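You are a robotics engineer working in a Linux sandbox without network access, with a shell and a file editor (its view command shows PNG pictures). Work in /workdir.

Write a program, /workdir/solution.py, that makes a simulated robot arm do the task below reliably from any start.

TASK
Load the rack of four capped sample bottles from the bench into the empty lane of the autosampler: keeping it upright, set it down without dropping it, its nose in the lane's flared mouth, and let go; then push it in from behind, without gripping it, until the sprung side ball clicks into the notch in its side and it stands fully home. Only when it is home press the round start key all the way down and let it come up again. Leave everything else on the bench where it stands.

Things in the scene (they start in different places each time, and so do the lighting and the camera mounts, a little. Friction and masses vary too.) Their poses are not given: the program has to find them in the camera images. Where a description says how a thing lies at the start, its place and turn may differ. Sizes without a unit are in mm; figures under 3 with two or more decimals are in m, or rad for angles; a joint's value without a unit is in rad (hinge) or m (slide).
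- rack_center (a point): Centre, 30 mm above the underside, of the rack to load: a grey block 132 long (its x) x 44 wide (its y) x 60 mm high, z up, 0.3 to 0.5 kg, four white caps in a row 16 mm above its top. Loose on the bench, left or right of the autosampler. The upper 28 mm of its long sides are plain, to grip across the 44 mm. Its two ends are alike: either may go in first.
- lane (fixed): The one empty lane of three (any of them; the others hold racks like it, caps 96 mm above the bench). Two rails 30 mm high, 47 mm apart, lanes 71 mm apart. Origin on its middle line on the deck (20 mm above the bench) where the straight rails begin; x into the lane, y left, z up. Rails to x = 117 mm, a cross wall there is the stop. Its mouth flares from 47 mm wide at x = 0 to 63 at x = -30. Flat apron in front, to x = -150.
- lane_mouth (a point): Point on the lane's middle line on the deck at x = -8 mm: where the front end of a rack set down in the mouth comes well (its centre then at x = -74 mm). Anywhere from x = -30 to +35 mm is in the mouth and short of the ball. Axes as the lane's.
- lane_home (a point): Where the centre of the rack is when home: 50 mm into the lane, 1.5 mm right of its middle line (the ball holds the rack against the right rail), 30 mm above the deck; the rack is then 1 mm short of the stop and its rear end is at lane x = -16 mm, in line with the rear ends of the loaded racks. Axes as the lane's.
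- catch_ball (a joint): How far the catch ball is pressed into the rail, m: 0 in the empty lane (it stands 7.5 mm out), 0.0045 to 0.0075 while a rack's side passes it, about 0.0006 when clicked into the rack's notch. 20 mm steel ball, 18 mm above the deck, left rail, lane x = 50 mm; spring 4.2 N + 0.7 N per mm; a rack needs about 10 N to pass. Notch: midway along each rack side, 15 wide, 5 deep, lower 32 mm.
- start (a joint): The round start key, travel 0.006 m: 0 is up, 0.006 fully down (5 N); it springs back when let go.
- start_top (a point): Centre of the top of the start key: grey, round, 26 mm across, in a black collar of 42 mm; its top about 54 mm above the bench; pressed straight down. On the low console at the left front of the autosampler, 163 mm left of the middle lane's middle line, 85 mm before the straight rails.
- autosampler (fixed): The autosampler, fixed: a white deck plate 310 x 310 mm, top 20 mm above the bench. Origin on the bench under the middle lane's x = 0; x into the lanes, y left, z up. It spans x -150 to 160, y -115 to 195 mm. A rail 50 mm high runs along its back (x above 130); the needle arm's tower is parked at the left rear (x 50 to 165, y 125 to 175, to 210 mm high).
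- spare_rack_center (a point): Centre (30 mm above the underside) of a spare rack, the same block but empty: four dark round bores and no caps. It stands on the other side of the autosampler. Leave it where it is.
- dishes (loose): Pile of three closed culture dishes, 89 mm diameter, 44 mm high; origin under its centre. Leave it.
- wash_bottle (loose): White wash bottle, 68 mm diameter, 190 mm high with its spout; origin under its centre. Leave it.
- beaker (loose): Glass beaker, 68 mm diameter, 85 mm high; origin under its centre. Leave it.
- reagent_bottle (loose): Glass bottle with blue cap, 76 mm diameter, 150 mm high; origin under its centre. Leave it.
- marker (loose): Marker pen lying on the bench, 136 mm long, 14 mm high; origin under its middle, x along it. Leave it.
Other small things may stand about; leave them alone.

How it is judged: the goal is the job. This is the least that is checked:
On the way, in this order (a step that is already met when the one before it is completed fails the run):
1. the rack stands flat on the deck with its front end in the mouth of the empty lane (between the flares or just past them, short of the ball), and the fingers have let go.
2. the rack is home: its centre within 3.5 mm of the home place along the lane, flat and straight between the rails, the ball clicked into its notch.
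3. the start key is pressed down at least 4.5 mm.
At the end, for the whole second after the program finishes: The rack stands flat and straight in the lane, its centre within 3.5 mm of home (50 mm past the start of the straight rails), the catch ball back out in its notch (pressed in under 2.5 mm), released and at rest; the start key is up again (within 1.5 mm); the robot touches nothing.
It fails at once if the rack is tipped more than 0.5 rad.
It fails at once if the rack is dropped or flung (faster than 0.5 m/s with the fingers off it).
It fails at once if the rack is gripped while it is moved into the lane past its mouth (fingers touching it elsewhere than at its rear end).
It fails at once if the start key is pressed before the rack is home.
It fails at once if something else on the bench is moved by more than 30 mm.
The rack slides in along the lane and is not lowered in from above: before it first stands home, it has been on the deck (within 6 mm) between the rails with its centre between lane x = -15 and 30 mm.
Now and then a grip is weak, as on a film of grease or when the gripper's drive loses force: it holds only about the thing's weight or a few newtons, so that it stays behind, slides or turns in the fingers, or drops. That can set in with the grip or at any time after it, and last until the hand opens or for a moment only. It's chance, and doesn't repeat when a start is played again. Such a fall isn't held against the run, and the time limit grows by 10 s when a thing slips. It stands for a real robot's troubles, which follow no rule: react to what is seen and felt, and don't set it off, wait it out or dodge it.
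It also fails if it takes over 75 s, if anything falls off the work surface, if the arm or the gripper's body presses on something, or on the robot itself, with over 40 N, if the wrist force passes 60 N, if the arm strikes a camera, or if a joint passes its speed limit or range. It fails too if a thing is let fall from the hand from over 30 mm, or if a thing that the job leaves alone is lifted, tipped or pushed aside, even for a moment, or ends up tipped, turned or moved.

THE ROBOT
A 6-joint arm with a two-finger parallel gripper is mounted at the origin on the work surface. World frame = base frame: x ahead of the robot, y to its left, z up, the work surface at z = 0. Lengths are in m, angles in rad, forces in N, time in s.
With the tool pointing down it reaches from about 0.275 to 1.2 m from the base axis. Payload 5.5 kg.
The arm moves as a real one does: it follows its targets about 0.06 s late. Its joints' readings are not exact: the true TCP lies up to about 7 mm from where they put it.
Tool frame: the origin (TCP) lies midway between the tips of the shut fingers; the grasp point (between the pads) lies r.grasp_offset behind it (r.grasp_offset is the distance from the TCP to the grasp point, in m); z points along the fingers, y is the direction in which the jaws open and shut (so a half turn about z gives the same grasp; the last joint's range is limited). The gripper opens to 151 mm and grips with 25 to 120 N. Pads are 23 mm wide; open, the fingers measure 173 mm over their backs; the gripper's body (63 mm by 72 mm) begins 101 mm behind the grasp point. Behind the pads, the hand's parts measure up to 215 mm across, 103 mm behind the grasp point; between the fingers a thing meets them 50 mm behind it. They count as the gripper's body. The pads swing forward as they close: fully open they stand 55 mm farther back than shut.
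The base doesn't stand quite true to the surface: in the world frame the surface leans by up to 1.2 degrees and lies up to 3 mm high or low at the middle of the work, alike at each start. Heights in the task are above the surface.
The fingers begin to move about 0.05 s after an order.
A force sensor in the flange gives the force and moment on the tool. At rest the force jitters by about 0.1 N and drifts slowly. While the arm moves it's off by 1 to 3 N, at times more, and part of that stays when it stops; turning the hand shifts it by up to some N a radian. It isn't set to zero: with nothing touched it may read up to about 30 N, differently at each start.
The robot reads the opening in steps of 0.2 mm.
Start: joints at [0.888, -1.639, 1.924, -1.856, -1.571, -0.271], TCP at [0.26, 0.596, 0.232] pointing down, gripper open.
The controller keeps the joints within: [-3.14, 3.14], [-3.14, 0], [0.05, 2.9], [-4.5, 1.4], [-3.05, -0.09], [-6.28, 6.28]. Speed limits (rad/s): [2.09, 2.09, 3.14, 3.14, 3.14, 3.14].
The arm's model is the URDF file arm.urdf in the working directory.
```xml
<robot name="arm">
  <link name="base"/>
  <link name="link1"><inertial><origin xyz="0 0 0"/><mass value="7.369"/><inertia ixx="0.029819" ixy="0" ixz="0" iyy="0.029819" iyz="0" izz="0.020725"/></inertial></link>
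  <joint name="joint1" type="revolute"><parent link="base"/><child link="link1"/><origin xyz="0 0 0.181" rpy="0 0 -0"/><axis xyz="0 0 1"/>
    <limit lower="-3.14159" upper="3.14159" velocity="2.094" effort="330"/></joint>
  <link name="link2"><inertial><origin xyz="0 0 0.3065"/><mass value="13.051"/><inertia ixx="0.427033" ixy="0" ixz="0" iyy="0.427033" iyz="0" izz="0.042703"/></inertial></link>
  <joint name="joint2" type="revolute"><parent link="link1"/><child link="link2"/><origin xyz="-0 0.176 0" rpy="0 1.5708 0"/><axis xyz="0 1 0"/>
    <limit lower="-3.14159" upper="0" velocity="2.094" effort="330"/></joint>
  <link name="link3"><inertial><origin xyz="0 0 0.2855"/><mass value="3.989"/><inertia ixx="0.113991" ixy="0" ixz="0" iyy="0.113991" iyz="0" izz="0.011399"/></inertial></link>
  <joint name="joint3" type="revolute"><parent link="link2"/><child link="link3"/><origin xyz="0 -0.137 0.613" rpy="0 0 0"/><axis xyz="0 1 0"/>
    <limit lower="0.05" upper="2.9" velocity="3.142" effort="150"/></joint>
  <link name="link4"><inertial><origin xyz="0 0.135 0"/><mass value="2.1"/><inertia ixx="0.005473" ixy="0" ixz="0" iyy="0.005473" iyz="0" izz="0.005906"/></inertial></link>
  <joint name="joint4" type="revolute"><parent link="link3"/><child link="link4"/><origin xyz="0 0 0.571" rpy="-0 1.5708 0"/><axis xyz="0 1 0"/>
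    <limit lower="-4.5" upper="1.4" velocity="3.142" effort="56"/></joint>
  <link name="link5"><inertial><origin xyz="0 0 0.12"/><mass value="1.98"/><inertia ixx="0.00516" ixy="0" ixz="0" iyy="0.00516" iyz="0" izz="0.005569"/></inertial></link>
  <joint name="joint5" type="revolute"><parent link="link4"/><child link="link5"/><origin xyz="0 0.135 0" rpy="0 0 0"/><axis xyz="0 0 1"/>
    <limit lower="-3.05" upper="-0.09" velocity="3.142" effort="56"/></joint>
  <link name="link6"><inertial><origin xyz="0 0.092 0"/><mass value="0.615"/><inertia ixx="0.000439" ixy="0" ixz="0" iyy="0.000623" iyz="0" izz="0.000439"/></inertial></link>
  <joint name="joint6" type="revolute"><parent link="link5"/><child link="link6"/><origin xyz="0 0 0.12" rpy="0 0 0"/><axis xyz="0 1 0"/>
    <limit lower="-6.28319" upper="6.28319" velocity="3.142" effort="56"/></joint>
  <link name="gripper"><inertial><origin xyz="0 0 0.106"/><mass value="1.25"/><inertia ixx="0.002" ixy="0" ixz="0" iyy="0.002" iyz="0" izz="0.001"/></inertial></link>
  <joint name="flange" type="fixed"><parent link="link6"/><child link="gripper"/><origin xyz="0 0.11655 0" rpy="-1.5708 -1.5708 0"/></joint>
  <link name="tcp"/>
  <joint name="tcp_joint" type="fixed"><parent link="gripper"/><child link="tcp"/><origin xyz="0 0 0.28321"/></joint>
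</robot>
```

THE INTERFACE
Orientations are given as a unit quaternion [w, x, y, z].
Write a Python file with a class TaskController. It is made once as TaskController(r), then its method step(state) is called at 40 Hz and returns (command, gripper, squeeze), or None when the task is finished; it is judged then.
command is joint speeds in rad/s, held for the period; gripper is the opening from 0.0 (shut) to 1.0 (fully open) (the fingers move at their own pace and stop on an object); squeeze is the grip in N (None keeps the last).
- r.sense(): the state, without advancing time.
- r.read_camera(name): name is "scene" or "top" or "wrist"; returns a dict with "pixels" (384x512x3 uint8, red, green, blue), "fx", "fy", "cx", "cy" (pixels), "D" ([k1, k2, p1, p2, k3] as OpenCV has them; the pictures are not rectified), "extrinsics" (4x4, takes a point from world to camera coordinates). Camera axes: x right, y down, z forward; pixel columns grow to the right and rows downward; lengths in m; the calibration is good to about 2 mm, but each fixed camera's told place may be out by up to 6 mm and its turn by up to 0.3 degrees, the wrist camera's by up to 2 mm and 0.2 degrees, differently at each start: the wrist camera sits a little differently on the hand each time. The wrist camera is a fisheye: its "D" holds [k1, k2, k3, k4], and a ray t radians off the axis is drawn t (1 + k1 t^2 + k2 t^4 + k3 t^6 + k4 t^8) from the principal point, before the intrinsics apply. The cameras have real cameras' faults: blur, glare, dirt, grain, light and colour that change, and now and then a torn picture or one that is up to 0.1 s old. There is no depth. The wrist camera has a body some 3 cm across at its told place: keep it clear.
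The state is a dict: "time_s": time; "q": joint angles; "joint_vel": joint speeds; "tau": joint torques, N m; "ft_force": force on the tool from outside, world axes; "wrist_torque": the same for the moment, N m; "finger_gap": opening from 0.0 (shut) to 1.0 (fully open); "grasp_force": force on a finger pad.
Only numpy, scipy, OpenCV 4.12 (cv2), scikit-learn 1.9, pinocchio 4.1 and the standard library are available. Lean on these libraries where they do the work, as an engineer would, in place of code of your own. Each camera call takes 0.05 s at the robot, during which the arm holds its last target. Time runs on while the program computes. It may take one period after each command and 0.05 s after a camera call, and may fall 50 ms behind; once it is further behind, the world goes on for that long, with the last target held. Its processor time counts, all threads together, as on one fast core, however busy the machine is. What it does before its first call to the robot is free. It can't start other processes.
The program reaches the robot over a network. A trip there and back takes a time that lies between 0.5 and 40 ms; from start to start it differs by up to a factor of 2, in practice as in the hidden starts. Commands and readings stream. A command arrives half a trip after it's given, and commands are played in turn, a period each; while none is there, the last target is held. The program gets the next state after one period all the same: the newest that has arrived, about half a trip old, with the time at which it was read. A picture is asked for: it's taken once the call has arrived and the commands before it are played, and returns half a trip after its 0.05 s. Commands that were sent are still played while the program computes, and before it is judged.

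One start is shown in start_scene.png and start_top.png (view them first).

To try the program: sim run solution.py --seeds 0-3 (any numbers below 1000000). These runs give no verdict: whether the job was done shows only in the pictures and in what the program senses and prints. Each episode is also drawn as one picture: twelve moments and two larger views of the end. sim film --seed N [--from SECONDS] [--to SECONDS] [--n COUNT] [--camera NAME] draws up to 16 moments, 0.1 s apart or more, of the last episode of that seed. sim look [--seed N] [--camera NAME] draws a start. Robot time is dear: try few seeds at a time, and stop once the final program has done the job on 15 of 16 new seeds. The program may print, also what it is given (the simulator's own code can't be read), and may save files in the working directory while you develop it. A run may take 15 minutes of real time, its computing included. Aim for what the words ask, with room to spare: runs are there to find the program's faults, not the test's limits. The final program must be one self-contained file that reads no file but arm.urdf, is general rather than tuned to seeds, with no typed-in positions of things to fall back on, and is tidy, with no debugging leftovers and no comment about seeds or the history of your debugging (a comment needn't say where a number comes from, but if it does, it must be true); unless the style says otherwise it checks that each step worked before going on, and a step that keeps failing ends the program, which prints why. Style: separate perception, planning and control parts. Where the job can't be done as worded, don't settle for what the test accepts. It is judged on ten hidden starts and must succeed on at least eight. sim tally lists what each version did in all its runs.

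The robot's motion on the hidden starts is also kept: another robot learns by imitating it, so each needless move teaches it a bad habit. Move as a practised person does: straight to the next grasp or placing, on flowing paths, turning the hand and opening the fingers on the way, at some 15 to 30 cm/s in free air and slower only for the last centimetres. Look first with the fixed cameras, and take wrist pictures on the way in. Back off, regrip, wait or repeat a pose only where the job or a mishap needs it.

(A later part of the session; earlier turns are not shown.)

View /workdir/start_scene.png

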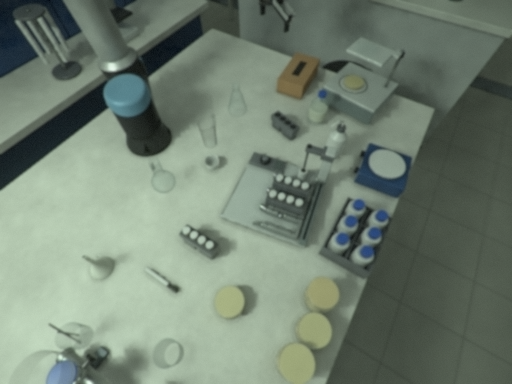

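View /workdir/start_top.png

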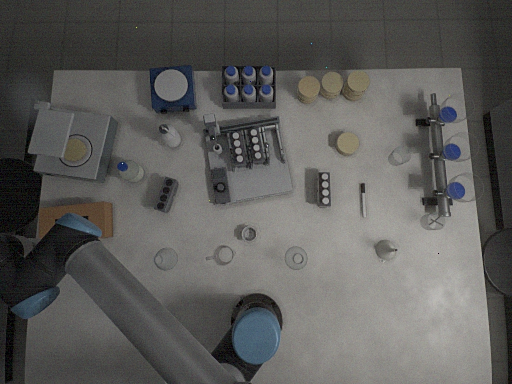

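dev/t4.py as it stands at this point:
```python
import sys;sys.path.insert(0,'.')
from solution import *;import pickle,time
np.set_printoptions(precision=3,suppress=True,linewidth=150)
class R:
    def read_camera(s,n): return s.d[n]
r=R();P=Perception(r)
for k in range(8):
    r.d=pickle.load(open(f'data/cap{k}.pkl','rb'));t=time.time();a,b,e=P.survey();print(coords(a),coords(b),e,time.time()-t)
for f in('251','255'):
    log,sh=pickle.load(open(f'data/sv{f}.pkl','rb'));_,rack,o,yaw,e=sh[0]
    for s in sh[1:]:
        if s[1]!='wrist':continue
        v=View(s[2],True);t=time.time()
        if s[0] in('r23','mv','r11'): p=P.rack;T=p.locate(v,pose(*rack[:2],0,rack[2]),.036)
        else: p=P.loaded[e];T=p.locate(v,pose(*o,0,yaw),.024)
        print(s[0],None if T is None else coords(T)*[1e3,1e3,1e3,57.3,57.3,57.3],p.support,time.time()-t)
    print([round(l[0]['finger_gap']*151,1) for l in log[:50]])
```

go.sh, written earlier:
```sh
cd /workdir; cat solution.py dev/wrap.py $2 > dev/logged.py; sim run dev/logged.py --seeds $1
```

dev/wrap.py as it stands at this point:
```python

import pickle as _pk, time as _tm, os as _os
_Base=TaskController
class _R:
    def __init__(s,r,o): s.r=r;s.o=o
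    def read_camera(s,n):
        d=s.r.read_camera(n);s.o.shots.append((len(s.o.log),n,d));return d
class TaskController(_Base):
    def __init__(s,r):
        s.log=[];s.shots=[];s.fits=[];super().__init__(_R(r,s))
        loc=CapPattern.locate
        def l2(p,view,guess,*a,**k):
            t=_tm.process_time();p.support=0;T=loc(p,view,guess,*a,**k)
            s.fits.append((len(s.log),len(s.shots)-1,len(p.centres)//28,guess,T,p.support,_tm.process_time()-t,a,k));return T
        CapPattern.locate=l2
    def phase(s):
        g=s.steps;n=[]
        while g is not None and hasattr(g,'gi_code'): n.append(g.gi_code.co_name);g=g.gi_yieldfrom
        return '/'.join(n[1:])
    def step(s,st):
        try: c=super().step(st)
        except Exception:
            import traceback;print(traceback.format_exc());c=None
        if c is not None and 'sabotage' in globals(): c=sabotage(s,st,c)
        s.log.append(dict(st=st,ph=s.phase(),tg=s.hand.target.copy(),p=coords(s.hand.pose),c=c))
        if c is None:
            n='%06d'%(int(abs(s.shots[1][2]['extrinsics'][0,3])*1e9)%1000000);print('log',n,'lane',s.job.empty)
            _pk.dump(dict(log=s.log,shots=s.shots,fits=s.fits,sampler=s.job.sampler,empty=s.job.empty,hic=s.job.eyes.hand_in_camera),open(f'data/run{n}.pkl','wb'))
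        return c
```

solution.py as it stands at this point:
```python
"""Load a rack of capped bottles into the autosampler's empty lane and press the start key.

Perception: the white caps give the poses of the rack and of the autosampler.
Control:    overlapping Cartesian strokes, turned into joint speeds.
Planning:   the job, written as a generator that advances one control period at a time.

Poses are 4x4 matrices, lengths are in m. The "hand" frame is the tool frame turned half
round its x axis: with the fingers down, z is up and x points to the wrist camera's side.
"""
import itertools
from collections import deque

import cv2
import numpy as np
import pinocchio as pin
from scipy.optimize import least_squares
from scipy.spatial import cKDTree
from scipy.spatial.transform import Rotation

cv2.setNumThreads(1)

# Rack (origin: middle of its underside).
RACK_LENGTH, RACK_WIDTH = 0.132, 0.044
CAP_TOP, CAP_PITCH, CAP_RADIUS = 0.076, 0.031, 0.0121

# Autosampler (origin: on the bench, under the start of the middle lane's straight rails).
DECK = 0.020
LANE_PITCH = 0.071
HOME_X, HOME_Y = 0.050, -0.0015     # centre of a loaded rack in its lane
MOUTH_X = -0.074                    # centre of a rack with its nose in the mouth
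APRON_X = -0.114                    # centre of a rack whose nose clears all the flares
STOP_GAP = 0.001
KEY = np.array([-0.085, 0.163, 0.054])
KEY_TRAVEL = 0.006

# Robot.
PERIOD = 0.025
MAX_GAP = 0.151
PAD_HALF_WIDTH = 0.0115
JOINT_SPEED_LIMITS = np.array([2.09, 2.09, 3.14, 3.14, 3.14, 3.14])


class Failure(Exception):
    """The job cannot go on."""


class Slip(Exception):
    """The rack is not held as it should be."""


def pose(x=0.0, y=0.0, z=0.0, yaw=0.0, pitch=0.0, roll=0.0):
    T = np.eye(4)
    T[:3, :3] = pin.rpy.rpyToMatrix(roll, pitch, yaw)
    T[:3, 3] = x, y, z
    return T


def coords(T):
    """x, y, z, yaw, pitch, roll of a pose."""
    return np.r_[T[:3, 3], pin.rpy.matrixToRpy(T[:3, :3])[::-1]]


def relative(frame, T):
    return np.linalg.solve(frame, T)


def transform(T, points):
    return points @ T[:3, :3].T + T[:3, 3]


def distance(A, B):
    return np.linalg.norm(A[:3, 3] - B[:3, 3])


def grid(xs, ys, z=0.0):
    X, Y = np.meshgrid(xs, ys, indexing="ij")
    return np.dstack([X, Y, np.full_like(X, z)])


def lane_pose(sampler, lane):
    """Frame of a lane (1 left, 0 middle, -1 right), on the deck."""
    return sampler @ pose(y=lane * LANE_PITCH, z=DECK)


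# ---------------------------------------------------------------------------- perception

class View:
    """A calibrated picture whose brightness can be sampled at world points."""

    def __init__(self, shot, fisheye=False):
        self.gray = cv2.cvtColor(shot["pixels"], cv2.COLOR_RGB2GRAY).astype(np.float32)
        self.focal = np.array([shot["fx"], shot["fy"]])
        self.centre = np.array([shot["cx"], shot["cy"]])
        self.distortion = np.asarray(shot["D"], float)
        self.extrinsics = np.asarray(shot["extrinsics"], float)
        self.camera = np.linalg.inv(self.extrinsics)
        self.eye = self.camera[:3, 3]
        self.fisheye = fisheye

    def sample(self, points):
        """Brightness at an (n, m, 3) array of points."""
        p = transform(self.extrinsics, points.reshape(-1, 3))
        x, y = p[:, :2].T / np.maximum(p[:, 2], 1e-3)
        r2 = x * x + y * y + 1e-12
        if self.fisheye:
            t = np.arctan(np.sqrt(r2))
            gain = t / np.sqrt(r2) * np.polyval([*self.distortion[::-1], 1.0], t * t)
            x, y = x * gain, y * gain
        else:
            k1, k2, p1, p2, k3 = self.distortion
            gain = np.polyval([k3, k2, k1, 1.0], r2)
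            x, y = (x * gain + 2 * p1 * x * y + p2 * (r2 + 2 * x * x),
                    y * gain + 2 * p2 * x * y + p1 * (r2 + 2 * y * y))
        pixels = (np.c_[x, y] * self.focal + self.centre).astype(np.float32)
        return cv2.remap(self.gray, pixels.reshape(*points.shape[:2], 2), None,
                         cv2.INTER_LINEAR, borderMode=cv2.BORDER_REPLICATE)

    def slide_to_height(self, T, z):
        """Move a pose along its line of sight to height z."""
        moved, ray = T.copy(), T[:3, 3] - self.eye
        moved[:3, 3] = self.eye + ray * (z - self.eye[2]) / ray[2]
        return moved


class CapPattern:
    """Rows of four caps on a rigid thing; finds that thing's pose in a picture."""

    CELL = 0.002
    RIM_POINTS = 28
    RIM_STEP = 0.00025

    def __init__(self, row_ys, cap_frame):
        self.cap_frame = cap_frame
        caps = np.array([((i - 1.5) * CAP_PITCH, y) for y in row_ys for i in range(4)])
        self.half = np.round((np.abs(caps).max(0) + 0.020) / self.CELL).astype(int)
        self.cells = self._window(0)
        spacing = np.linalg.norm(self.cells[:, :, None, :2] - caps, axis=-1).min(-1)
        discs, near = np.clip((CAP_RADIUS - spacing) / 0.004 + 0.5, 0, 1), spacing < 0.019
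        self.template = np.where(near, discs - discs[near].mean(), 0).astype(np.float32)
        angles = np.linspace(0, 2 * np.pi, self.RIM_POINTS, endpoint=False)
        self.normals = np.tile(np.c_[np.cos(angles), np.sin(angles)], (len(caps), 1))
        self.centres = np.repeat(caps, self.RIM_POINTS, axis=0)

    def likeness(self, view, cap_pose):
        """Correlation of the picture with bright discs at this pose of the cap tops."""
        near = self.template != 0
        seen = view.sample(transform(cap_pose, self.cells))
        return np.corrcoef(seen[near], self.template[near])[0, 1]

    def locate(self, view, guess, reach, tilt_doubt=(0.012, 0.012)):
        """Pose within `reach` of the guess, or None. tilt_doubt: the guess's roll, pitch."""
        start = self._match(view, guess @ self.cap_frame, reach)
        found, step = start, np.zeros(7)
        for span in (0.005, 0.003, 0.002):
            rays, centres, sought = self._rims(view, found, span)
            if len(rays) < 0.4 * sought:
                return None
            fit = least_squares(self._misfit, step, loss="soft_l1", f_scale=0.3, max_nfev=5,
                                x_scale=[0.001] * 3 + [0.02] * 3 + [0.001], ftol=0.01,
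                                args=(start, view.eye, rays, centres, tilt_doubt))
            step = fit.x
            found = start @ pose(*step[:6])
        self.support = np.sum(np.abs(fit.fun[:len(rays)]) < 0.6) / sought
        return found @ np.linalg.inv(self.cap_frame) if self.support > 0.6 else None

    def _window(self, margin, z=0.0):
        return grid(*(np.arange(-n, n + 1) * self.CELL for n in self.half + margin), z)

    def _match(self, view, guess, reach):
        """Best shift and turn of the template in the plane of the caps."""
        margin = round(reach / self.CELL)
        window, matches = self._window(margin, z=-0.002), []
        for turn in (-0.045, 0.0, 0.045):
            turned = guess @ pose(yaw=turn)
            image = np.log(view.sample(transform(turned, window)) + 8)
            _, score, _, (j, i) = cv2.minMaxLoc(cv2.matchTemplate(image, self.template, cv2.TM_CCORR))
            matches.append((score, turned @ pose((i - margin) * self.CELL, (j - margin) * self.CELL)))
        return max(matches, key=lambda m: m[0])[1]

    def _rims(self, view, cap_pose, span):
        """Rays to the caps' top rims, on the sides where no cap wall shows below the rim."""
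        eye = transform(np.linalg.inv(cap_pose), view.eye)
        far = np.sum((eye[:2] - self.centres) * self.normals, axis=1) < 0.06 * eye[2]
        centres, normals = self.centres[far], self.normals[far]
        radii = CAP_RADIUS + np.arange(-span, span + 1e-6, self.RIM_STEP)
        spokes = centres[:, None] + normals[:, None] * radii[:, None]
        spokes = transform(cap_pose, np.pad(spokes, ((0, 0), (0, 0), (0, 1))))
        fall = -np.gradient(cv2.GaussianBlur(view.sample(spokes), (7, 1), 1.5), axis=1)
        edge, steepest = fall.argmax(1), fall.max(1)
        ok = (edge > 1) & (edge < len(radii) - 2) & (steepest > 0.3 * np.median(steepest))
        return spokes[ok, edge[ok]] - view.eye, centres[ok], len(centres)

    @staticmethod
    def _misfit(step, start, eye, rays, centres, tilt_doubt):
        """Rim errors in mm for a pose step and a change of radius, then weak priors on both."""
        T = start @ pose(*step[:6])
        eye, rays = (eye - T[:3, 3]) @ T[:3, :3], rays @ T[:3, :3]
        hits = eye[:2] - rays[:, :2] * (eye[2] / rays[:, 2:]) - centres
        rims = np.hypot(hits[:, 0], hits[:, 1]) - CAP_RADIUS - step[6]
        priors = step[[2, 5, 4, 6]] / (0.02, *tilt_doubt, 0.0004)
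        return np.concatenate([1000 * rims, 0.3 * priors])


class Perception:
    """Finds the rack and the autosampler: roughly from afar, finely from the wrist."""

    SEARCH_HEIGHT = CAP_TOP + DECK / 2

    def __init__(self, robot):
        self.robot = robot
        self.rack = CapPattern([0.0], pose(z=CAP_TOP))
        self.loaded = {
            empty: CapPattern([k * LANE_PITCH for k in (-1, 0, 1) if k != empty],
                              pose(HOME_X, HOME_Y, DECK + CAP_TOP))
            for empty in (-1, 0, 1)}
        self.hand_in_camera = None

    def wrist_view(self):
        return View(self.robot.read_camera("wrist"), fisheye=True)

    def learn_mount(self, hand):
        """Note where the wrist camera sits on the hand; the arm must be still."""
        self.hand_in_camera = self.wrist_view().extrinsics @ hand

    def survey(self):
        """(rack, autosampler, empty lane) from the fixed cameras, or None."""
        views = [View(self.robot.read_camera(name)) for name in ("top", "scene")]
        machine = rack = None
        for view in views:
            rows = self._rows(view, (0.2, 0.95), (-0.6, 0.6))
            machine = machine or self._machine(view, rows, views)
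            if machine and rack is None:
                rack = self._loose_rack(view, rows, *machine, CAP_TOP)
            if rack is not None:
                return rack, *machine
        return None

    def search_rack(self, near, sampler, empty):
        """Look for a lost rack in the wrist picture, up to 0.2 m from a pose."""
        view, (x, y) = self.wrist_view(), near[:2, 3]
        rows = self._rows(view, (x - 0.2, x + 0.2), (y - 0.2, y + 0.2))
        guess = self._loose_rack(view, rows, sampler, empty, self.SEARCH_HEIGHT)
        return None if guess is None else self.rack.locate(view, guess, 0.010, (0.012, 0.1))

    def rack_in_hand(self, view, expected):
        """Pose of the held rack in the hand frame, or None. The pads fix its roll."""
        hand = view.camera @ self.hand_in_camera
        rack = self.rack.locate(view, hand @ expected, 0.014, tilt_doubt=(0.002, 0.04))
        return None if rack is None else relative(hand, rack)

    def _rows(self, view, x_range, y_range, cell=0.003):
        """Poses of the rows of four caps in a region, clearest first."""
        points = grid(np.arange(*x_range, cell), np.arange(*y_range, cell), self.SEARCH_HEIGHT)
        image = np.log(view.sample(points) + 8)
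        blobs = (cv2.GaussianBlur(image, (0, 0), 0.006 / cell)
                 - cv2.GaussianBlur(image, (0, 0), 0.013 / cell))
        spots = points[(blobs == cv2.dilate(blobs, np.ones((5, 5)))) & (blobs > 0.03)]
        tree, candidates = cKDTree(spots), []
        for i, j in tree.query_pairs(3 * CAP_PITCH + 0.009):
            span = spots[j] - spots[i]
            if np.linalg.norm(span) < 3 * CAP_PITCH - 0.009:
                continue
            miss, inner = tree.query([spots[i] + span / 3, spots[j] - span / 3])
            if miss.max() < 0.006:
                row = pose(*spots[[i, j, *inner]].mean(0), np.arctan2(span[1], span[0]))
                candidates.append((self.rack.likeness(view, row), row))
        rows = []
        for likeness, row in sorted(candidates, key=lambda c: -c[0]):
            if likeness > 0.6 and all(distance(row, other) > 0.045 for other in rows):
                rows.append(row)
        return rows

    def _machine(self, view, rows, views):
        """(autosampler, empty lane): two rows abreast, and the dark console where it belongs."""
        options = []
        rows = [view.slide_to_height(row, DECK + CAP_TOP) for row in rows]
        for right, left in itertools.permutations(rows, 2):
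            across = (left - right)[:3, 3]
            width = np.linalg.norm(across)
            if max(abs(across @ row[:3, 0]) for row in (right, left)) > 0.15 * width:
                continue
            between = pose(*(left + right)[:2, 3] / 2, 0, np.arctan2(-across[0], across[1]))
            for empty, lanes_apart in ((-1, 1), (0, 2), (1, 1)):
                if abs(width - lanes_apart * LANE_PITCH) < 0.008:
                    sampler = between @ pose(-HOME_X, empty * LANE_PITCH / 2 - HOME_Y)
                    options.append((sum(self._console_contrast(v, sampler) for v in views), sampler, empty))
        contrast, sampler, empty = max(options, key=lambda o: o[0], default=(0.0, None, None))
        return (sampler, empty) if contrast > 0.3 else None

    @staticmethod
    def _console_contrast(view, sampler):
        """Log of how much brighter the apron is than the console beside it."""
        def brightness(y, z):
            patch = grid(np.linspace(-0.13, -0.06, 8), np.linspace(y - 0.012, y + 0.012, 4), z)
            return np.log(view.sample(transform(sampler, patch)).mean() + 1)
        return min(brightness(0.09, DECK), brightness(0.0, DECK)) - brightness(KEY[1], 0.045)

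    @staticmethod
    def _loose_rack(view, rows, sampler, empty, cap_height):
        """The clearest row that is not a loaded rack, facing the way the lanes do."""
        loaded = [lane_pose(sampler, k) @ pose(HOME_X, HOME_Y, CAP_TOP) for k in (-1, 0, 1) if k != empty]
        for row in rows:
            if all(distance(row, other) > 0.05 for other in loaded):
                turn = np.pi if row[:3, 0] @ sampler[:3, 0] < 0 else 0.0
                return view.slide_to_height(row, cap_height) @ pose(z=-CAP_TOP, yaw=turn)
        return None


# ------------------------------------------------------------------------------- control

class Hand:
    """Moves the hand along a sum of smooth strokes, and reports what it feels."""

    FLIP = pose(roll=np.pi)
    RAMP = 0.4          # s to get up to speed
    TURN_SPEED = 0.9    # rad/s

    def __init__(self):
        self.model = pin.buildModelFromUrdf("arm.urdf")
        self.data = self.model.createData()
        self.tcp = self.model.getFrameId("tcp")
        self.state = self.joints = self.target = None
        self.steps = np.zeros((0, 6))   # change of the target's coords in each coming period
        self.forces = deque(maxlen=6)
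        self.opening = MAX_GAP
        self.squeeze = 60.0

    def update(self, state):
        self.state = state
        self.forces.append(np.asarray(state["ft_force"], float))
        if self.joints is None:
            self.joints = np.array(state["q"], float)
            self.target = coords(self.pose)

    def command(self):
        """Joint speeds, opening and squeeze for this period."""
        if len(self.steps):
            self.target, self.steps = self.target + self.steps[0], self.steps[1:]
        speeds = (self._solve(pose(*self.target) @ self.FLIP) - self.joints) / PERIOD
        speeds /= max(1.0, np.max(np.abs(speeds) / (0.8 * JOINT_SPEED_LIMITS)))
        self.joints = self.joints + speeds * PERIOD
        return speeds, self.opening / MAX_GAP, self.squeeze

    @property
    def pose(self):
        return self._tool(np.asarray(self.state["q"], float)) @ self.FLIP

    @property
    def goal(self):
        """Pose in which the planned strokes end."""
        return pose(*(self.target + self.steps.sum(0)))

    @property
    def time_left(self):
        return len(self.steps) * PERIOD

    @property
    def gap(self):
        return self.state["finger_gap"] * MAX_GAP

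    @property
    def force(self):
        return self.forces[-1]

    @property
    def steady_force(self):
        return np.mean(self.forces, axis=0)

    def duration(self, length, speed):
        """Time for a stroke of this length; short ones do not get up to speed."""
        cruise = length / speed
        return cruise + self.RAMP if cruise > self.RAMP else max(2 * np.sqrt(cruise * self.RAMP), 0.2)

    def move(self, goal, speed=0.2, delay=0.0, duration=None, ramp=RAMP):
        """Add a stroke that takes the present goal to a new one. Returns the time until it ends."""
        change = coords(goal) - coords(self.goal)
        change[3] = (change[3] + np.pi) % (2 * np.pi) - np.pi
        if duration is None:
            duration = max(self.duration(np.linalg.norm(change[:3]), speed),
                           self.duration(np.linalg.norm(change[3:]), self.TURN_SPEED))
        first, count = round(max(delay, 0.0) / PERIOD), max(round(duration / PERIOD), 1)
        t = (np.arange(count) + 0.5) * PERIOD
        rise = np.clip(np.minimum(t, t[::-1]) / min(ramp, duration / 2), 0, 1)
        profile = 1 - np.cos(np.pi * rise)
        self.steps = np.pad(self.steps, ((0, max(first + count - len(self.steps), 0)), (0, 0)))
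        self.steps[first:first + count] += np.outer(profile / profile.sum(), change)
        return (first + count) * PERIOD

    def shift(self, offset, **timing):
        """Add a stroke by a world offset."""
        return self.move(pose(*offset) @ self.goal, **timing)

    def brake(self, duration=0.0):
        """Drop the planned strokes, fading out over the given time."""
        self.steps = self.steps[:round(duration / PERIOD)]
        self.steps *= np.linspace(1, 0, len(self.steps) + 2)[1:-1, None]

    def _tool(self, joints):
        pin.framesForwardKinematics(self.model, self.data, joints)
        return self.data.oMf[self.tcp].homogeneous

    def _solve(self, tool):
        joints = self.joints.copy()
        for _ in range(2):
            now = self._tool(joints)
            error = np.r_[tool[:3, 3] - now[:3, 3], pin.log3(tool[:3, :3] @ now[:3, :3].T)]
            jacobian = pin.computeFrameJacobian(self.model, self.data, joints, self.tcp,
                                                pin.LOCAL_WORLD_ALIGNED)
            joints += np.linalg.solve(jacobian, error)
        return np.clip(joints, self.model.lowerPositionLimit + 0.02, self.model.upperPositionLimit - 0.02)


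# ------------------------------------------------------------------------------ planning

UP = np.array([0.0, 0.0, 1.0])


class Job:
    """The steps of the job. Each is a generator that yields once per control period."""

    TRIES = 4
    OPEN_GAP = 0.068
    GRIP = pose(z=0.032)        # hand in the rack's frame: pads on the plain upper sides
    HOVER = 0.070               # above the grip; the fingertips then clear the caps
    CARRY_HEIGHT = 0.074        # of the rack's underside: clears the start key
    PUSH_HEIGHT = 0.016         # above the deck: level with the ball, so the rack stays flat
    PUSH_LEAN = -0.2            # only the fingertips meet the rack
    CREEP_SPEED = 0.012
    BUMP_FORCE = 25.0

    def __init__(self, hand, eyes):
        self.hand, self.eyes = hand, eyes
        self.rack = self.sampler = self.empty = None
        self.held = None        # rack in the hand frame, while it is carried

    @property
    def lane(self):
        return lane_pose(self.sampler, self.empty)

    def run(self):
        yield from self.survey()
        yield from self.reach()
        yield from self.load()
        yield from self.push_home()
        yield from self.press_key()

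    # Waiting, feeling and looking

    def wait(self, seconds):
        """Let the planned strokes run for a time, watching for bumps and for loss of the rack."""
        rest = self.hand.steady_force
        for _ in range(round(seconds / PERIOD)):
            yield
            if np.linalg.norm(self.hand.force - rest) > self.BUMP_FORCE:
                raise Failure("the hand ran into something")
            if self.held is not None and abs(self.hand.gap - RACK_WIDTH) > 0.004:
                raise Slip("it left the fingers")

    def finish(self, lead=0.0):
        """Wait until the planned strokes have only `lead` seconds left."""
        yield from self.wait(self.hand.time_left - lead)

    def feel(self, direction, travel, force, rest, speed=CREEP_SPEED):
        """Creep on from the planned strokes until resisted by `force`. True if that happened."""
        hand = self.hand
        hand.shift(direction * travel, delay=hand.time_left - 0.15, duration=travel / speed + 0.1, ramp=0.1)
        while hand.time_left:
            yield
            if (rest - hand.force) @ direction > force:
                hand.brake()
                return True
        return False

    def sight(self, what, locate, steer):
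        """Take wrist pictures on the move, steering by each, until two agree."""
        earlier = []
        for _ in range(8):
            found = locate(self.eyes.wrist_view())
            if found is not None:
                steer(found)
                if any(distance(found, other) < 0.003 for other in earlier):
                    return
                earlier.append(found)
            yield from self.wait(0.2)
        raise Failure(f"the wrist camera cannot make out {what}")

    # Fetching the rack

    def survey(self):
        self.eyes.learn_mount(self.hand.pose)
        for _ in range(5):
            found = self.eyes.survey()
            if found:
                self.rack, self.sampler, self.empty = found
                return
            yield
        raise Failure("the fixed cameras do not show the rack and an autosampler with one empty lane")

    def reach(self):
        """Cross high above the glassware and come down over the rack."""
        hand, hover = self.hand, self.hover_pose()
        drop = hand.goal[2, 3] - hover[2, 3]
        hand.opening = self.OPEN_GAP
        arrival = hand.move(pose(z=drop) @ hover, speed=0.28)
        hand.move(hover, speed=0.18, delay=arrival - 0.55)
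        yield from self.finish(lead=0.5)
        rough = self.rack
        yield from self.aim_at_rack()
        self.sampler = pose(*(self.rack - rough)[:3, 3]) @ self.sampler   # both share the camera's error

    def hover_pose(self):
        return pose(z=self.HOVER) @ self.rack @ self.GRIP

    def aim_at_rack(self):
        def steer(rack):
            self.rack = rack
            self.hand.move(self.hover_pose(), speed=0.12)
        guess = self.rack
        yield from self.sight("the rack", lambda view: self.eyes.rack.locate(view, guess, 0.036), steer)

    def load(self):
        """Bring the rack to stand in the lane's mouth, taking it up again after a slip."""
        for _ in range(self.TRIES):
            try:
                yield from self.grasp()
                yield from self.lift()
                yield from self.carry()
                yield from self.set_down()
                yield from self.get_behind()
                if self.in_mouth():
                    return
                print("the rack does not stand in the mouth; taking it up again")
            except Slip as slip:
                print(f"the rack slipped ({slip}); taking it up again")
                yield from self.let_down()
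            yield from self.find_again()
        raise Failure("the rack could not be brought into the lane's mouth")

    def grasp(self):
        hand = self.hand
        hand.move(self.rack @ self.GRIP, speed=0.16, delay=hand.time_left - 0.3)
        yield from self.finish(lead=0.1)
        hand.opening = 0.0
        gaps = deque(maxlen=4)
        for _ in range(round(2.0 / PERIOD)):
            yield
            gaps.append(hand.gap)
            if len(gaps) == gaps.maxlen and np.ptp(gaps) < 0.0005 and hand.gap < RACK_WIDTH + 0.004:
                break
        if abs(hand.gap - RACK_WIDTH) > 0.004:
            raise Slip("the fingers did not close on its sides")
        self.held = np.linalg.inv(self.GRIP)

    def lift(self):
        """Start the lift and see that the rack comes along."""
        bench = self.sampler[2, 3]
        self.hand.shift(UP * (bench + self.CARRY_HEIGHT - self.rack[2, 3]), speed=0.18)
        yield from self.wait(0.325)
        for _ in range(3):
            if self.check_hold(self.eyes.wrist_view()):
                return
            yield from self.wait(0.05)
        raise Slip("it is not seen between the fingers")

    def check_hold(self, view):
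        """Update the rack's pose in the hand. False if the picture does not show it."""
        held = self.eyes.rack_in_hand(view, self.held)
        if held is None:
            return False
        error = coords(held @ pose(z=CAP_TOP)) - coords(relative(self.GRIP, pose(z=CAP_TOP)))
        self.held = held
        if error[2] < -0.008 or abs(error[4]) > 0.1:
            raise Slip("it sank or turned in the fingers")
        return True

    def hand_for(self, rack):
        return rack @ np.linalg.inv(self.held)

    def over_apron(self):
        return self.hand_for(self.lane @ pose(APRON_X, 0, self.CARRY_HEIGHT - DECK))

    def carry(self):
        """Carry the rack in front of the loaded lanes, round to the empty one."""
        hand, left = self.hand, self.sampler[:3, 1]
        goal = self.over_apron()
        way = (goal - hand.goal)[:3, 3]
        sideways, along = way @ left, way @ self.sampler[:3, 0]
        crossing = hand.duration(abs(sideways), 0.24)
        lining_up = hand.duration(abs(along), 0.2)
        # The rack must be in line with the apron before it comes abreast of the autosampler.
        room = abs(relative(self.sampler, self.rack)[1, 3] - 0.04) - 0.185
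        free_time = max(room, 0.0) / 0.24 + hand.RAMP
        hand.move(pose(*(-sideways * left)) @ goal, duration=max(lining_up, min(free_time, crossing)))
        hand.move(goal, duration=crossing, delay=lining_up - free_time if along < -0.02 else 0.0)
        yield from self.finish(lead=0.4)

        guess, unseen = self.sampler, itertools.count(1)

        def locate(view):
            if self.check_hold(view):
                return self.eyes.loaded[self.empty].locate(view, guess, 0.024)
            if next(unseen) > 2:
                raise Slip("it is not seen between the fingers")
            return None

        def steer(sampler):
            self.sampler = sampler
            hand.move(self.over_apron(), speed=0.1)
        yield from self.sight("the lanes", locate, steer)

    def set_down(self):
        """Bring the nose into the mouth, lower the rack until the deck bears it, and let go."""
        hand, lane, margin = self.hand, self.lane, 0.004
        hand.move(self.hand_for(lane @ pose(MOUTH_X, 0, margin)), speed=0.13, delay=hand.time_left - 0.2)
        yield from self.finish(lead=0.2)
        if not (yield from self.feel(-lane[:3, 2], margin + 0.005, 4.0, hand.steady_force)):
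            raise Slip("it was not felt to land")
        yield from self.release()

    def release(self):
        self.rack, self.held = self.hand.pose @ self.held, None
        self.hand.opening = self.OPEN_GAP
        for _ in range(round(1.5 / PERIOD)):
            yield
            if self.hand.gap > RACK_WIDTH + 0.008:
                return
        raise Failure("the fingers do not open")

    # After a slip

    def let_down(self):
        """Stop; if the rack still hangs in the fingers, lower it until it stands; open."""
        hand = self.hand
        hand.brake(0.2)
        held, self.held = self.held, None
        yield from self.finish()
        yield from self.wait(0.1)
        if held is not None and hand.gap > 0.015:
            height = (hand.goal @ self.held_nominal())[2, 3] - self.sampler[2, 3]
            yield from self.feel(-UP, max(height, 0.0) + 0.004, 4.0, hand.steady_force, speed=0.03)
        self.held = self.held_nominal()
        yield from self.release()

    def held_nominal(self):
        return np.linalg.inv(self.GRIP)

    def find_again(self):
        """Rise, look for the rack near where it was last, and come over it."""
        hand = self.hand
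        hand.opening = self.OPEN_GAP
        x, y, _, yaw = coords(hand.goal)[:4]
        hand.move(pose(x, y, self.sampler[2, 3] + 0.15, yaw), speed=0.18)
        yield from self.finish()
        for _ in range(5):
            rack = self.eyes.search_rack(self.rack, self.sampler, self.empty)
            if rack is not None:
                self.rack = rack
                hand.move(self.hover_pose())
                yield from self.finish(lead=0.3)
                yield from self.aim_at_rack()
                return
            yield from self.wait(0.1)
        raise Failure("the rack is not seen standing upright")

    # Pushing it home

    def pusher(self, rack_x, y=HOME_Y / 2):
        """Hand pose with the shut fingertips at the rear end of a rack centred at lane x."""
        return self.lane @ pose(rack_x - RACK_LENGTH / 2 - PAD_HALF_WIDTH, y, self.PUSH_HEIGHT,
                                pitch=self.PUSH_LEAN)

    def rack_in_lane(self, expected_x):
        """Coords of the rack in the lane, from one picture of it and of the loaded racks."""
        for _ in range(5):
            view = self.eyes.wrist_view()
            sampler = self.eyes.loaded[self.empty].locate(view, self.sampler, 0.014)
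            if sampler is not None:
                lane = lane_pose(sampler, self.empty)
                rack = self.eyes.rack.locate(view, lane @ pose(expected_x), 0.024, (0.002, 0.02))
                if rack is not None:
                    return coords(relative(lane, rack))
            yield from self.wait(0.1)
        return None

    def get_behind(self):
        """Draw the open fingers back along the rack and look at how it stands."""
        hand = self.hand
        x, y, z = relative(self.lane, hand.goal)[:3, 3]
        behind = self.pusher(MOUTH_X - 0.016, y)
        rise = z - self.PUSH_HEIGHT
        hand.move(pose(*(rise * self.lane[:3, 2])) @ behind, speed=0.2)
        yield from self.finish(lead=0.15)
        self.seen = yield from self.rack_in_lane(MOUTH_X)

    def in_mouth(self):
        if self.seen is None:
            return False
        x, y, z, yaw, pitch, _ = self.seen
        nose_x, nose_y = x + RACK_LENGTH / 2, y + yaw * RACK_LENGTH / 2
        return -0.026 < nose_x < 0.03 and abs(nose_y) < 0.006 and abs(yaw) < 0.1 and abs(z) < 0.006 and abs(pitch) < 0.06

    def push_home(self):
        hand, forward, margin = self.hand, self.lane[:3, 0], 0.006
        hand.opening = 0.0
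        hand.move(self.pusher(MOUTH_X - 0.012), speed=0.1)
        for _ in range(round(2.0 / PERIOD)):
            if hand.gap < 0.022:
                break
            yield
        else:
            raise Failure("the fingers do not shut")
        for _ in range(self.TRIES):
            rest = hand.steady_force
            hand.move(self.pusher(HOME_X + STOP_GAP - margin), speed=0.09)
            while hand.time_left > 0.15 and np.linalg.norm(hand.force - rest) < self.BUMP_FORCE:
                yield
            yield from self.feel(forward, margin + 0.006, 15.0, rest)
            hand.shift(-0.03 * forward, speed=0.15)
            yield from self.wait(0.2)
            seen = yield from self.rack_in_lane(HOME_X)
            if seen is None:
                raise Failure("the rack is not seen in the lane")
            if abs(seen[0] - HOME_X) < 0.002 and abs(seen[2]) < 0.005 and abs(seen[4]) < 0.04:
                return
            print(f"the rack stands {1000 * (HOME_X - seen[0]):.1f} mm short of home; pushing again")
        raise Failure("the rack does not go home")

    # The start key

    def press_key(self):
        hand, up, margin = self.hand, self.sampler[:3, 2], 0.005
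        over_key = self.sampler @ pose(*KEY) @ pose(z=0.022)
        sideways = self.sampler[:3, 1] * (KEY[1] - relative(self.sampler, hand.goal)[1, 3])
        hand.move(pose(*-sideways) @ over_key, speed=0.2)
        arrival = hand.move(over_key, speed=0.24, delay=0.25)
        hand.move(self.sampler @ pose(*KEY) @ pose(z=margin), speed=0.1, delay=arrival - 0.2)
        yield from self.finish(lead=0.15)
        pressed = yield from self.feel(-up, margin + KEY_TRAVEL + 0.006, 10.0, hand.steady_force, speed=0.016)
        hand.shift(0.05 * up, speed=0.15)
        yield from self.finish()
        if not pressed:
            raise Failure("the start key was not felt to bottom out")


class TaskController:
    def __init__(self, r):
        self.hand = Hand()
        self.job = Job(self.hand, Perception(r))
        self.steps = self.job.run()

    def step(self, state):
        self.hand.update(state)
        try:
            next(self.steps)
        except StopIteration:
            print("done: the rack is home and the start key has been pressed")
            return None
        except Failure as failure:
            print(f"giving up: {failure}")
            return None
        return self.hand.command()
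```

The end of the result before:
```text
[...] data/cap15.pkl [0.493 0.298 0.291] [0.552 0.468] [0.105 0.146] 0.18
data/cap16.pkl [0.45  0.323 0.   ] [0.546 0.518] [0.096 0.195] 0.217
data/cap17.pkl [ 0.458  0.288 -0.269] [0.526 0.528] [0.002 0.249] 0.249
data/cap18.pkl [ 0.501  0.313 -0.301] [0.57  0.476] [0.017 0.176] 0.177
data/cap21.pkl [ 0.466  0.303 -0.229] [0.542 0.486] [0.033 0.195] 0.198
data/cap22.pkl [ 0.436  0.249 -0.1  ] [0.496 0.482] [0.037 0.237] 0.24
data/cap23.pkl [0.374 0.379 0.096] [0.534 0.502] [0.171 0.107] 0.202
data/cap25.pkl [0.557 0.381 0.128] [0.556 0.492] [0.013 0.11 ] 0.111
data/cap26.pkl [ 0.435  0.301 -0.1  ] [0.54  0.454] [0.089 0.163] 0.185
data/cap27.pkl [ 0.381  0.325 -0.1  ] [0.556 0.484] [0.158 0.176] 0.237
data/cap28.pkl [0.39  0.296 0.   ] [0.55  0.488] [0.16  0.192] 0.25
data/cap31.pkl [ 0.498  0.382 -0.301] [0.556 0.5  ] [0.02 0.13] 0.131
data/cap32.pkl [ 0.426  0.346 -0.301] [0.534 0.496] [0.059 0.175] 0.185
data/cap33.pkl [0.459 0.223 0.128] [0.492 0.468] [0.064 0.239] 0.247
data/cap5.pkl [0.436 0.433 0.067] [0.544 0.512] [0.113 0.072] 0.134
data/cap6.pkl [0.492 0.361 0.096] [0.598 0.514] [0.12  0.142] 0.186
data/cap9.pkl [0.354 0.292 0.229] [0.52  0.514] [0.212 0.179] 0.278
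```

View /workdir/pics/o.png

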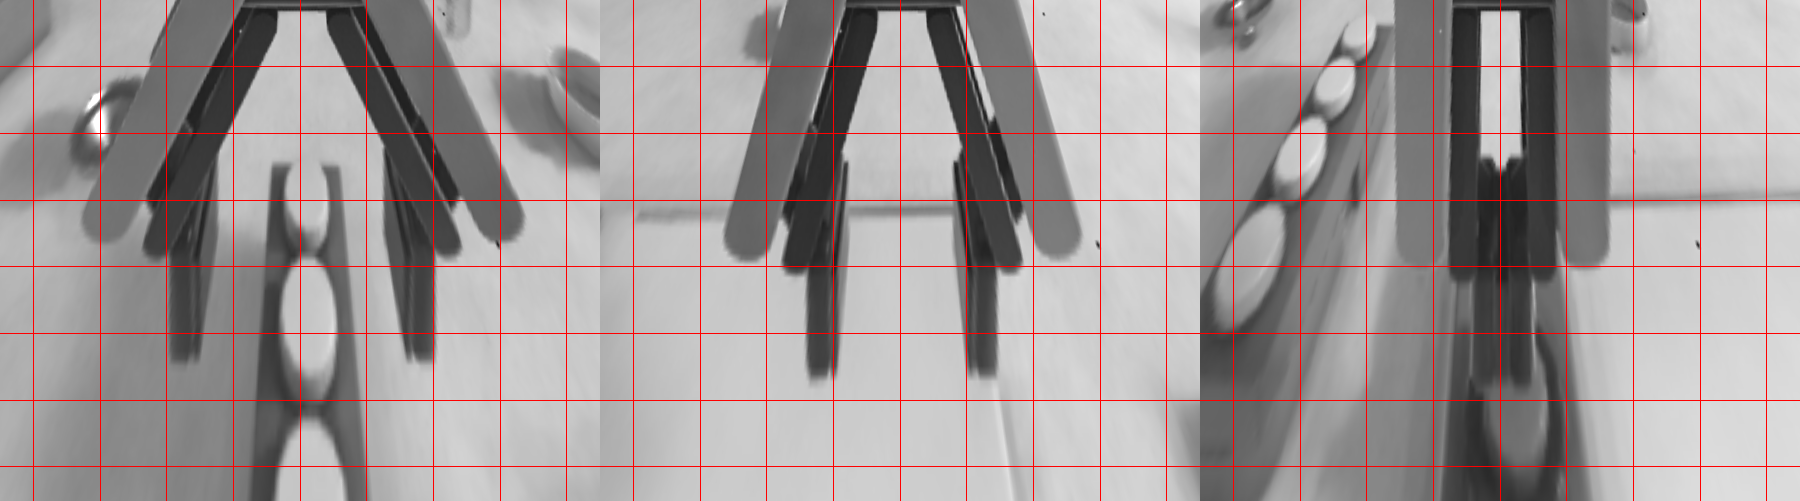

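```bash
cd /workdir; cat > dev/ed1.py <<'E'
import re
s=open('solution.py').read()
def rep(a,b):
    global s
    assert s.count(a)==1,(s.count(a),a);s=s.replace(a,b)
def block(a,b,new):
    global s
    i=s.index(a);j=s.index(b,i);s=s[:i]+new+s[j:]
rep('''JOINT_SPEED_LIMITS = np.array([2.09, 2.09, 3.14, 3.14, 3.14, 3.14])
''','''JOINT_SPEED_LIMITS = np.array([2.09, 2.09, 3.14, 3.14, 3.14, 3.14])
WRIST_TO_TCP = 0.400
SHOULDER_OFFSET = 0.174             # of the wrist, to the left of the arm's plane
# Turning the base to the right swings the shoulder housing round to the front, where tall
# glassware stands. The base stops short of that, and the hand leans to make up the reach.
BASE_LIMIT = -0.79
''')
block('    def sample(self, points):','    def slide_to_height','''    def project(self, points):
        """Pixels of an (..., 3) array of points."""
        p = transform(self.extrinsics, points.reshape(-1, 3))
        x, y = p[:, :2].T / np.maximum(p[:, 2], 1e-3)
        r2 = x * x + y * y + 1e-12
        if self.fisheye:
            t = np.arctan(np.sqrt(r2))
            gain = t / np.sqrt(r2) * np.polyval([*self.distortion[::-1], 1.0], t * t)
            x, y = x * gain, y * gain
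        else:
            k1, k2, p1, p2, k3 = self.distortion
            gain = np.polyval([k3, k2, k1, 1.0], r2)
            x, y = (x * gain + 2 * p1 * x * y + p2 * (r2 + 2 * x * x),
                    y * gain + 2 * p2 * x * y + p1 * (r2 + 2 * y * y))
        return (np.c_[x, y] * self.focal + self.centre).reshape(*points.shape[:-1], 2)

    def shows(self, points):
        pixels = self.project(points)
        return np.all((pixels > 4) & (pixels < np.array(self.gray.shape[::-1]) - 5), axis=-1)

    def sample(self, points):
        """Brightness at an (n, m, 3) array of points."""
        return cv2.remap(self.gray, self.project(points).astype(np.float32), None,
                         cv2.INTER_LINEAR, borderMode=cv2.BORDER_REPLICATE)

''')
block('class CapPattern:','    @staticmethod\n    def _misfit','''class CapPattern:
    """Rows of four caps on a rigid thing; finds that thing's pose in a picture.

    Only the far part of each cap's top rim is used: on the near side the white wall shows.
    """

    CELL = 0.002
    RIM_POINTS = 32
    RIM_STEP = 0.00025

    def __init__(self, row_ys, cap_frame):
        self.cap_frame = cap_frame
        self.caps = np.array([((i - 1.5) * CAP_PITCH, y, 0.0) for y in row_ys for i in range(4)])
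        self.half = np.round((np.abs(self.caps[:, :2]).max(0) + 0.020) / self.CELL).astype(int)
        self.cells = self._window(0)
        spacing, nearest = cKDTree(self.caps).query(self.cells)
        self.cell_normals = (self.cells - self.caps[nearest]) / (spacing[..., None] + 1e-9)
        self.beyond_rim = spacing - CAP_RADIUS
        angles = np.linspace(0, 2 * np.pi, self.RIM_POINTS, endpoint=False)
        self.normals = np.tile(np.c_[np.cos(angles), np.sin(angles), 0 * angles], (len(self.caps), 1))
        self.owners = np.repeat(np.arange(len(self.caps)), self.RIM_POINTS)

    def likeness(self, view, cap_pose):
        """Correlation of the picture with bright discs at this pose of the cap tops."""
        near = self.beyond_rim < 0.007
        discs = np.clip(0.5 - self.beyond_rim / 0.004, 0, 1)
        return np.corrcoef(view.sample(transform(cap_pose, self.cells))[near], discs[near])[0, 1]

    def locate(self, view, guess, reach, tilt_doubt=(0.012, 0.012)):
        """Pose within `reach` of the guess, or None. tilt_doubt: the guess's roll, pitch."""
        start = self._match(view, guess @ self.cap_frame, reach)
        found, step = start, np.zeros(7)
        for span in (0.004, 0.003, 0.002):
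            owners, sharp, rays = self._rims(view, found, span)
            if sharp.sum() < 20:
                return None
            fit = least_squares(self._misfit, step, loss="soft_l1", f_scale=0.3, max_nfev=5,
                                x_scale=[0.001] * 3 + [0.02] * 3 + [0.001], ftol=0.01,
                                args=(start, view.eye, rays[sharp], self.caps[owners[sharp], :2], tilt_doubt))
            step = fit.x
            found = start @ pose(*step[:6])
        fitting = owners[sharp][np.abs(fit.fun[:sharp.sum()]) < 0.7]
        sought, hit = (np.bincount(o, minlength=len(self.caps)) for o in (owners, fitting))
        self.support = hit.sum() / sought.sum()
        missing = np.sum((sought >= 8) & (hit < 0.3 * sought))
        if self.support < 0.55 or missing > len(self.caps) // 8:
            return None
        return found @ np.linalg.inv(self.cap_frame)

    def _window(self, margin):
        return grid(*(np.arange(-n, n + 1) * self.CELL for n in self.half + margin))

    @staticmethod
    def _faces_away(eye, points, normals):
        return np.sum((eye - points) * normals, axis=-1) < 0.06 * eye[2]

    def _match(self, view, guess, reach):
        """Shift and turn, in the plane of the caps, that best puts the far rims on edges."""
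        far = self._faces_away(transform(np.linalg.inv(guess), view.eye),
                               self.cells - self.beyond_rim[..., None] * self.cell_normals, self.cell_normals)
        edge = -self.beyond_rim * np.exp(-0.5 * (self.beyond_rim / 0.002) ** 2) * far
        edge[edge > 0] *= -edge[edge < 0].sum() / edge[edge > 0].sum()
        margin = round(reach / self.CELL)
        window, matches = self._window(margin), []
        for turn in (0.0, -0.045, 0.045):
            turned = guess @ pose(yaw=turn)
            image = np.log(view.sample(transform(turned, window)) + 8)
            scores = cv2.matchTemplate(image, edge.astype(np.float32), cv2.TM_CCORR)
            _, score, _, (j, i) = cv2.minMaxLoc(scores)
            matches.append((score, turned @ pose((i - margin) * self.CELL, (j - margin) * self.CELL)))
        return max(matches, key=lambda m: m[0])[1]

    def _rims(self, view, cap_pose, span):
        """For each rim point in plain sight: its cap, whether an edge was found, the ray to that."""
        eye = transform(np.linalg.inv(cap_pose), view.eye)
        rims = self.caps[self.owners] + CAP_RADIUS * self.normals
        backdrop = rims + (rims - eye) * CAP_WALL / eye[2]
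        backdrop_is_cap = np.linalg.norm(backdrop[:, None, :2] - self.caps[:, :2], axis=-1) < CAP_RADIUS + 0.001
        backdrop_is_cap[np.arange(len(rims)), self.owners] = False
        plain = (self._faces_away(eye, rims, self.normals) & ~backdrop_is_cap.any(1)
                 & view.shows(transform(cap_pose, rims)))
        if not plain.any():
            return self.owners[plain], plain[plain], rims[plain]
        offsets = np.arange(-span, span + 1e-6, self.RIM_STEP)
        spokes = transform(cap_pose, rims[plain, None] + self.normals[plain, None] * offsets[:, None])
        fall = -np.gradient(cv2.GaussianBlur(view.sample(spokes), (7, 1), 1.5), axis=1)
        edge, steepest = fall.argmax(1), fall.max(1)
        sharp = (edge > 1) & (edge < len(offsets) - 2) & (steepest > 0.3 * np.median(steepest))
        return self.owners[plain], sharp, spokes[np.arange(len(edge)), edge] - view.eye

''')
rep("CAP_TOP, CAP_PITCH, CAP_RADIUS = 0.076, 0.031, 0.0121","CAP_TOP, CAP_WALL, CAP_PITCH, CAP_RADIUS = 0.076, 0.011, 0.031, 0.0121")
block('    def _solve(self, tool):','# ------------------------------------------------------------------------------ planning','''    def _solve(self, tool):
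        """Joints for a tool pose. At the base's limit the position is kept and the hand leans."""
        joints, weights = self.joints.copy(), np.repeat([100.0, 1.0], 3)
        for _ in range(2):
            now = self._tool(joints)
            error = np.r_[tool[:3, 3] - now[:3, 3], pin.log3(tool[:3, :3] @ now[:3, :3].T)]
            jacobian = pin.computeFrameJacobian(self.model, self.data, joints, self.tcp,
                                                pin.LOCAL_WORLD_ALIGNED)
            step = np.linalg.solve(jacobian, error)
            if joints[0] + step[0] < BASE_LIMIT:
                step[0] = BASE_LIMIT - joints[0]
                step[1:] = np.linalg.lstsq(weights[:, None] * jacobian[:, 1:],
                                           weights * (error - jacobian[:, 0] * step[0]), rcond=None)[0]
            joints += step
        return np.clip(joints, self.model.lowerPositionLimit + 0.02, self.model.upperPositionLimit - 0.02)


''')
rep('''UP = np.array([0.0, 0.0, 1.0])

''','''UP = np.array([0.0, 0.0, 1.0])
PAD_HEIGHT = 0.053      # middle of the pads on the rack: they meet only its plain upper sides
PAD_TO_TCP = 0.021      # with the fingers a rack's width apart
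MAX_LOADING_LEAN = 0.5  # leaning more, the hand would crowd the loaded racks and the tower


def within_base_limit(hand):
    wrist = hand[:3, 3] + WRIST_TO_TCP * hand[:3, 2]
    base = np.arctan2(wrist[1], wrist[0]) - np.arcsin(SHOULDER_OFFSET / np.hypot(*wrist[:2]))
    return base > BASE_LIMIT + 0.008


def choose_grip(rack):
    """Hand pose in the rack's frame: as upright and as central as the base's limit allows.

    Leaning about the jaw axis leaves the pads flat on the rack's sides.
    """
    options = [(0.0, lean) for lean in np.linspace(0, MAX_LOADING_LEAN, 51)]
    options += [(ahead, MAX_LOADING_LEAN) for ahead in np.linspace(0, 0.04, 21)]
    options += [(0.04, lean) for lean in np.linspace(MAX_LOADING_LEAN, 0.95, 46)]
    for ahead, lean in options:
        grip = pose(ahead, 0, PAD_HEIGHT, pitch=lean) @ pose(z=-PAD_TO_TCP)
        if within_base_limit(rack @ grip):
            return grip
    raise Failure("the rack cannot be reached without swinging the shoulder into the glassware")


def lean_of(grip):
    return coords(grip)[4]

''')
rep('''    OPEN_GAP = 0.068
    GRIP = pose(z=0.032)        # hand in the rack's frame: pads on the plain upper sides
    HOVER = 0.070               # above the grip; the fingertips then clear the caps
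''','''    OPEN_GAP = 0.060            # no wider than needed: bottles may stand close to the rack
''')
rep('''        self.held = None        # rack in the hand frame, while it is carried
''','''        self.grip = None        # hand in the rack's frame, as planned
        self.held = None        # rack in the hand frame as last seen, while it is carried
''')
block('    def hover_pose(self):','    def aim_at_rack','''    def hover_pose(self):
        """Over the grip and clear of the caps; higher if leaning, for a steeper view of them."""
        self.grip = choose_grip(self.rack)
        return pose(z=min(0.07 + 0.2 * lean_of(self.grip), 0.19)) @ self.rack @ self.grip

''')
rep('''                yield from self.grasp()
                yield from self.lift()
''','''                yield from self.grasp()
                if lean_of(self.grip) > MAX_LOADING_LEAN + 0.005:
                    yield from self.bring_nearer()
                    yield from self.grasp()
                yield from self.lift()
''')
rep("hand.move(self.rack @ self.GRIP, speed","hand.move(self.rack @ self.grip, speed")
rep('''        self.held = np.linalg.inv(self.GRIP)

''','''        self.held = np.linalg.inv(self.grip)

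    def bring_nearer(self):
        """Stand the rack beside the apron, where it can be gripped with the hand upright."""
        hand, height, margin = self.hand, 0.035, 0.008
        place = self.sampler @ pose(-0.10, -0.18)
        place[2, 3] = self.rack[2, 3]
        hand.shift(UP * height, speed=0.15)
        yield from self.finish(lead=0.15)
        arrival = hand.move(self.hand_for(pose(z=height) @ place), speed=0.22)
        hand.shift(UP * (margin - height), speed=0.12, delay=arrival - 0.3)
        yield from self.finish(lead=0.15)
        yield from self.land(2 * margin + 0.002)
        yield from self.release()
        hand.move(self.hover_pose(), speed=0.15)
        yield from self.finish(lead=0.3)
        yield from self.aim_at_rack()

''')
rep("coords(relative(self.GRIP, pose(z=CAP_TOP)))\n","coords(relative(self.grip, pose(z=CAP_TOP)))\n")
rep('''        error = coords(held @ pose(z=CAP_TOP)) - coords(relative(self.grip, pose(z=CAP_TOP)))
        self.held = held
        if error[2] < -0.008 or abs(error[4]) > 0.1:''','''        self.held = held
        _, _, rise, _, pitch, _ = coords(self.grip @ held)
        if rise < -0.008 or abs(pitch) > 0.1:''')
rep('''        if not (yield from self.feel(-lane[:3, 2], margin + 0.005, 4.0, hand.steady_force)):
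            raise Slip("it was not felt to land")
        yield from self.release()
''','''        yield from self.land(margin + 0.006)
        yield from self.release()

    def land(self, travel):
        if not (yield from self.feel(-UP, travel, 4.0, self.hand.steady_force)):
            raise Slip("it was not felt to land")
''')
rep("hand.goal @ self.held_nominal()","hand.goal @ np.linalg.inv(self.grip)")
rep("self.held = self.held_nominal()","self.held = np.linalg.inv(self.grip)")
rep('''    def held_nominal(self):
        return np.linalg.inv(self.GRIP)

''','')
rep("locate(view, guess, 0.024)\n            if next","locate(view, guess, 0.016)\n            if next")
rep("PUSH_LEAN = -0.2 ","PUSH_LEAN = -0.15")
rep("from scipy.spatial.transform import Rotation\n","")
open('solution.py','w').write(s)
E
python3 dev/ed1.py; sed -i 's/len(p.centres)\/\/28/len(p.caps)/' dev/wrap.py; python3 dev/t4.py | grep -v '^\[151'; sh dev/go.sh 2
```

```text
[ 0.414 -0.26  -0.    -0.363  0.     0.   ] [ 0.555 -0.057  0.     0.032 -0.     0.   ] 1 0.10205721855163574
[ 0.469  0.257  0.    -0.133  0.     0.   ] [ 0.572 -0.048  0.    -0.158  0.     0.   ] -1 0.07928991317749023
[ 0.407 -0.344 -0.    -0.332  0.     0.   ] [ 0.592 -0.05   0.    -0.181  0.     0.   ] -1 0.05096006393432617
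[ 0.377 -0.253  0.    -0.16   0.     0.   ] [ 0.572  0.008  0.     0.186 -0.     0.   ] 0 0.053435325622558594
[ 0.405 -0.244  0.     0.133 -0.     0.   ] [ 0.599 -0.035  0.    -0.167  0.     0.   ] 0 0.06938958168029785
[ 0.436  0.433 -0.     0.067 -0.     0.   ] [ 0.594 -0.014  0.    -0.084  0.     0.   ] -1 0.06121206283569336
[ 0.492  0.361  0.     0.096 -0.     0.   ] [ 0.579 -0.048  0.    -0.043  0.     0.   ] -1 0.06817436218261719
[ 0.52  -0.387  0.    -0.269  0.     0.   ] [ 0.585 -0.008  0.    -0.095  0.     0.   ] 1 0.10520362854003906
r23 [ 383.4   -267.543   -2.208   -8.936   -2.055    0.288] 0.9487179487179487 0.05159783363342285
mv [ 381.407 -267.384   -3.788   -8.883   -0.84     0.266] 0.9240506329113924 0.03587698936462402
r11 [ 381.595 -267.575   -3.533   -9.009   -1.045    0.009] 0.8961038961038961 0.03894758224487305
l13 [579.563  -5.586  -2.657  10.133  -1.192   0.05 ] 0.9874213836477987 0.0633397102355957
l07 [579.104  -6.174  -2.274  10.057  -0.909  -0.429] 0.9933774834437086 0.04131913185119629
push [579.822  -5.786  -2.396  10.133  -1.305  -0.366] 0.9856115107913669 0.04493403434753418
k10 None 0.6666666666666666 0.042263031005859375
k07 None 0.6214285714285714 0.043344736099243164
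r23 [463.271 251.732  -7.135  -6.554  -0.538  -0.481] 0.8717948717948718 0.023458480834960938
mv [465.477 251.588  -3.741  -6.423  -1.437  -0.315] 0.9090909090909091 0.023025989532470703
r11 [464.401 251.683  -5.03   -6.503  -1.012  -0.315] 0.8947368421052632 0.030810117721557617
l13 [563.756 -53.118  -3.257  -9.534  -1.149   0.391] 1.0 0.047167062759399414
l07 [563.08  -53.255  -2.399  -9.592  -0.913   0.191] 1.0 0.054396629333496094
push [564.153 -53.1    -3.112  -9.61   -1.407   0.144] 0.9863013698630136 0.04663372039794922
k10 [563.901 -54.223  -2.204  -9.615  -1.113  -0.126] 0.9436619718309859 0.0514826774597168
k07 [563.629 -53.682  -2.029  -9.677  -0.982   0.041] 0.9642857142857143 0.04699254035949707
seed 2: ran (16.14 s)
  peaks (forces smoothed over 0.04 s; joint_speed as a share of its limit): {'wrist_N': 29.68, 'joint_speed': 0.39}
  printed:
    done: the rack is home and the start key has been pressed
    log 785219 lane -1
seed 2 drawn, picture: /workdir/pics/film_41_2.png
1 run
```

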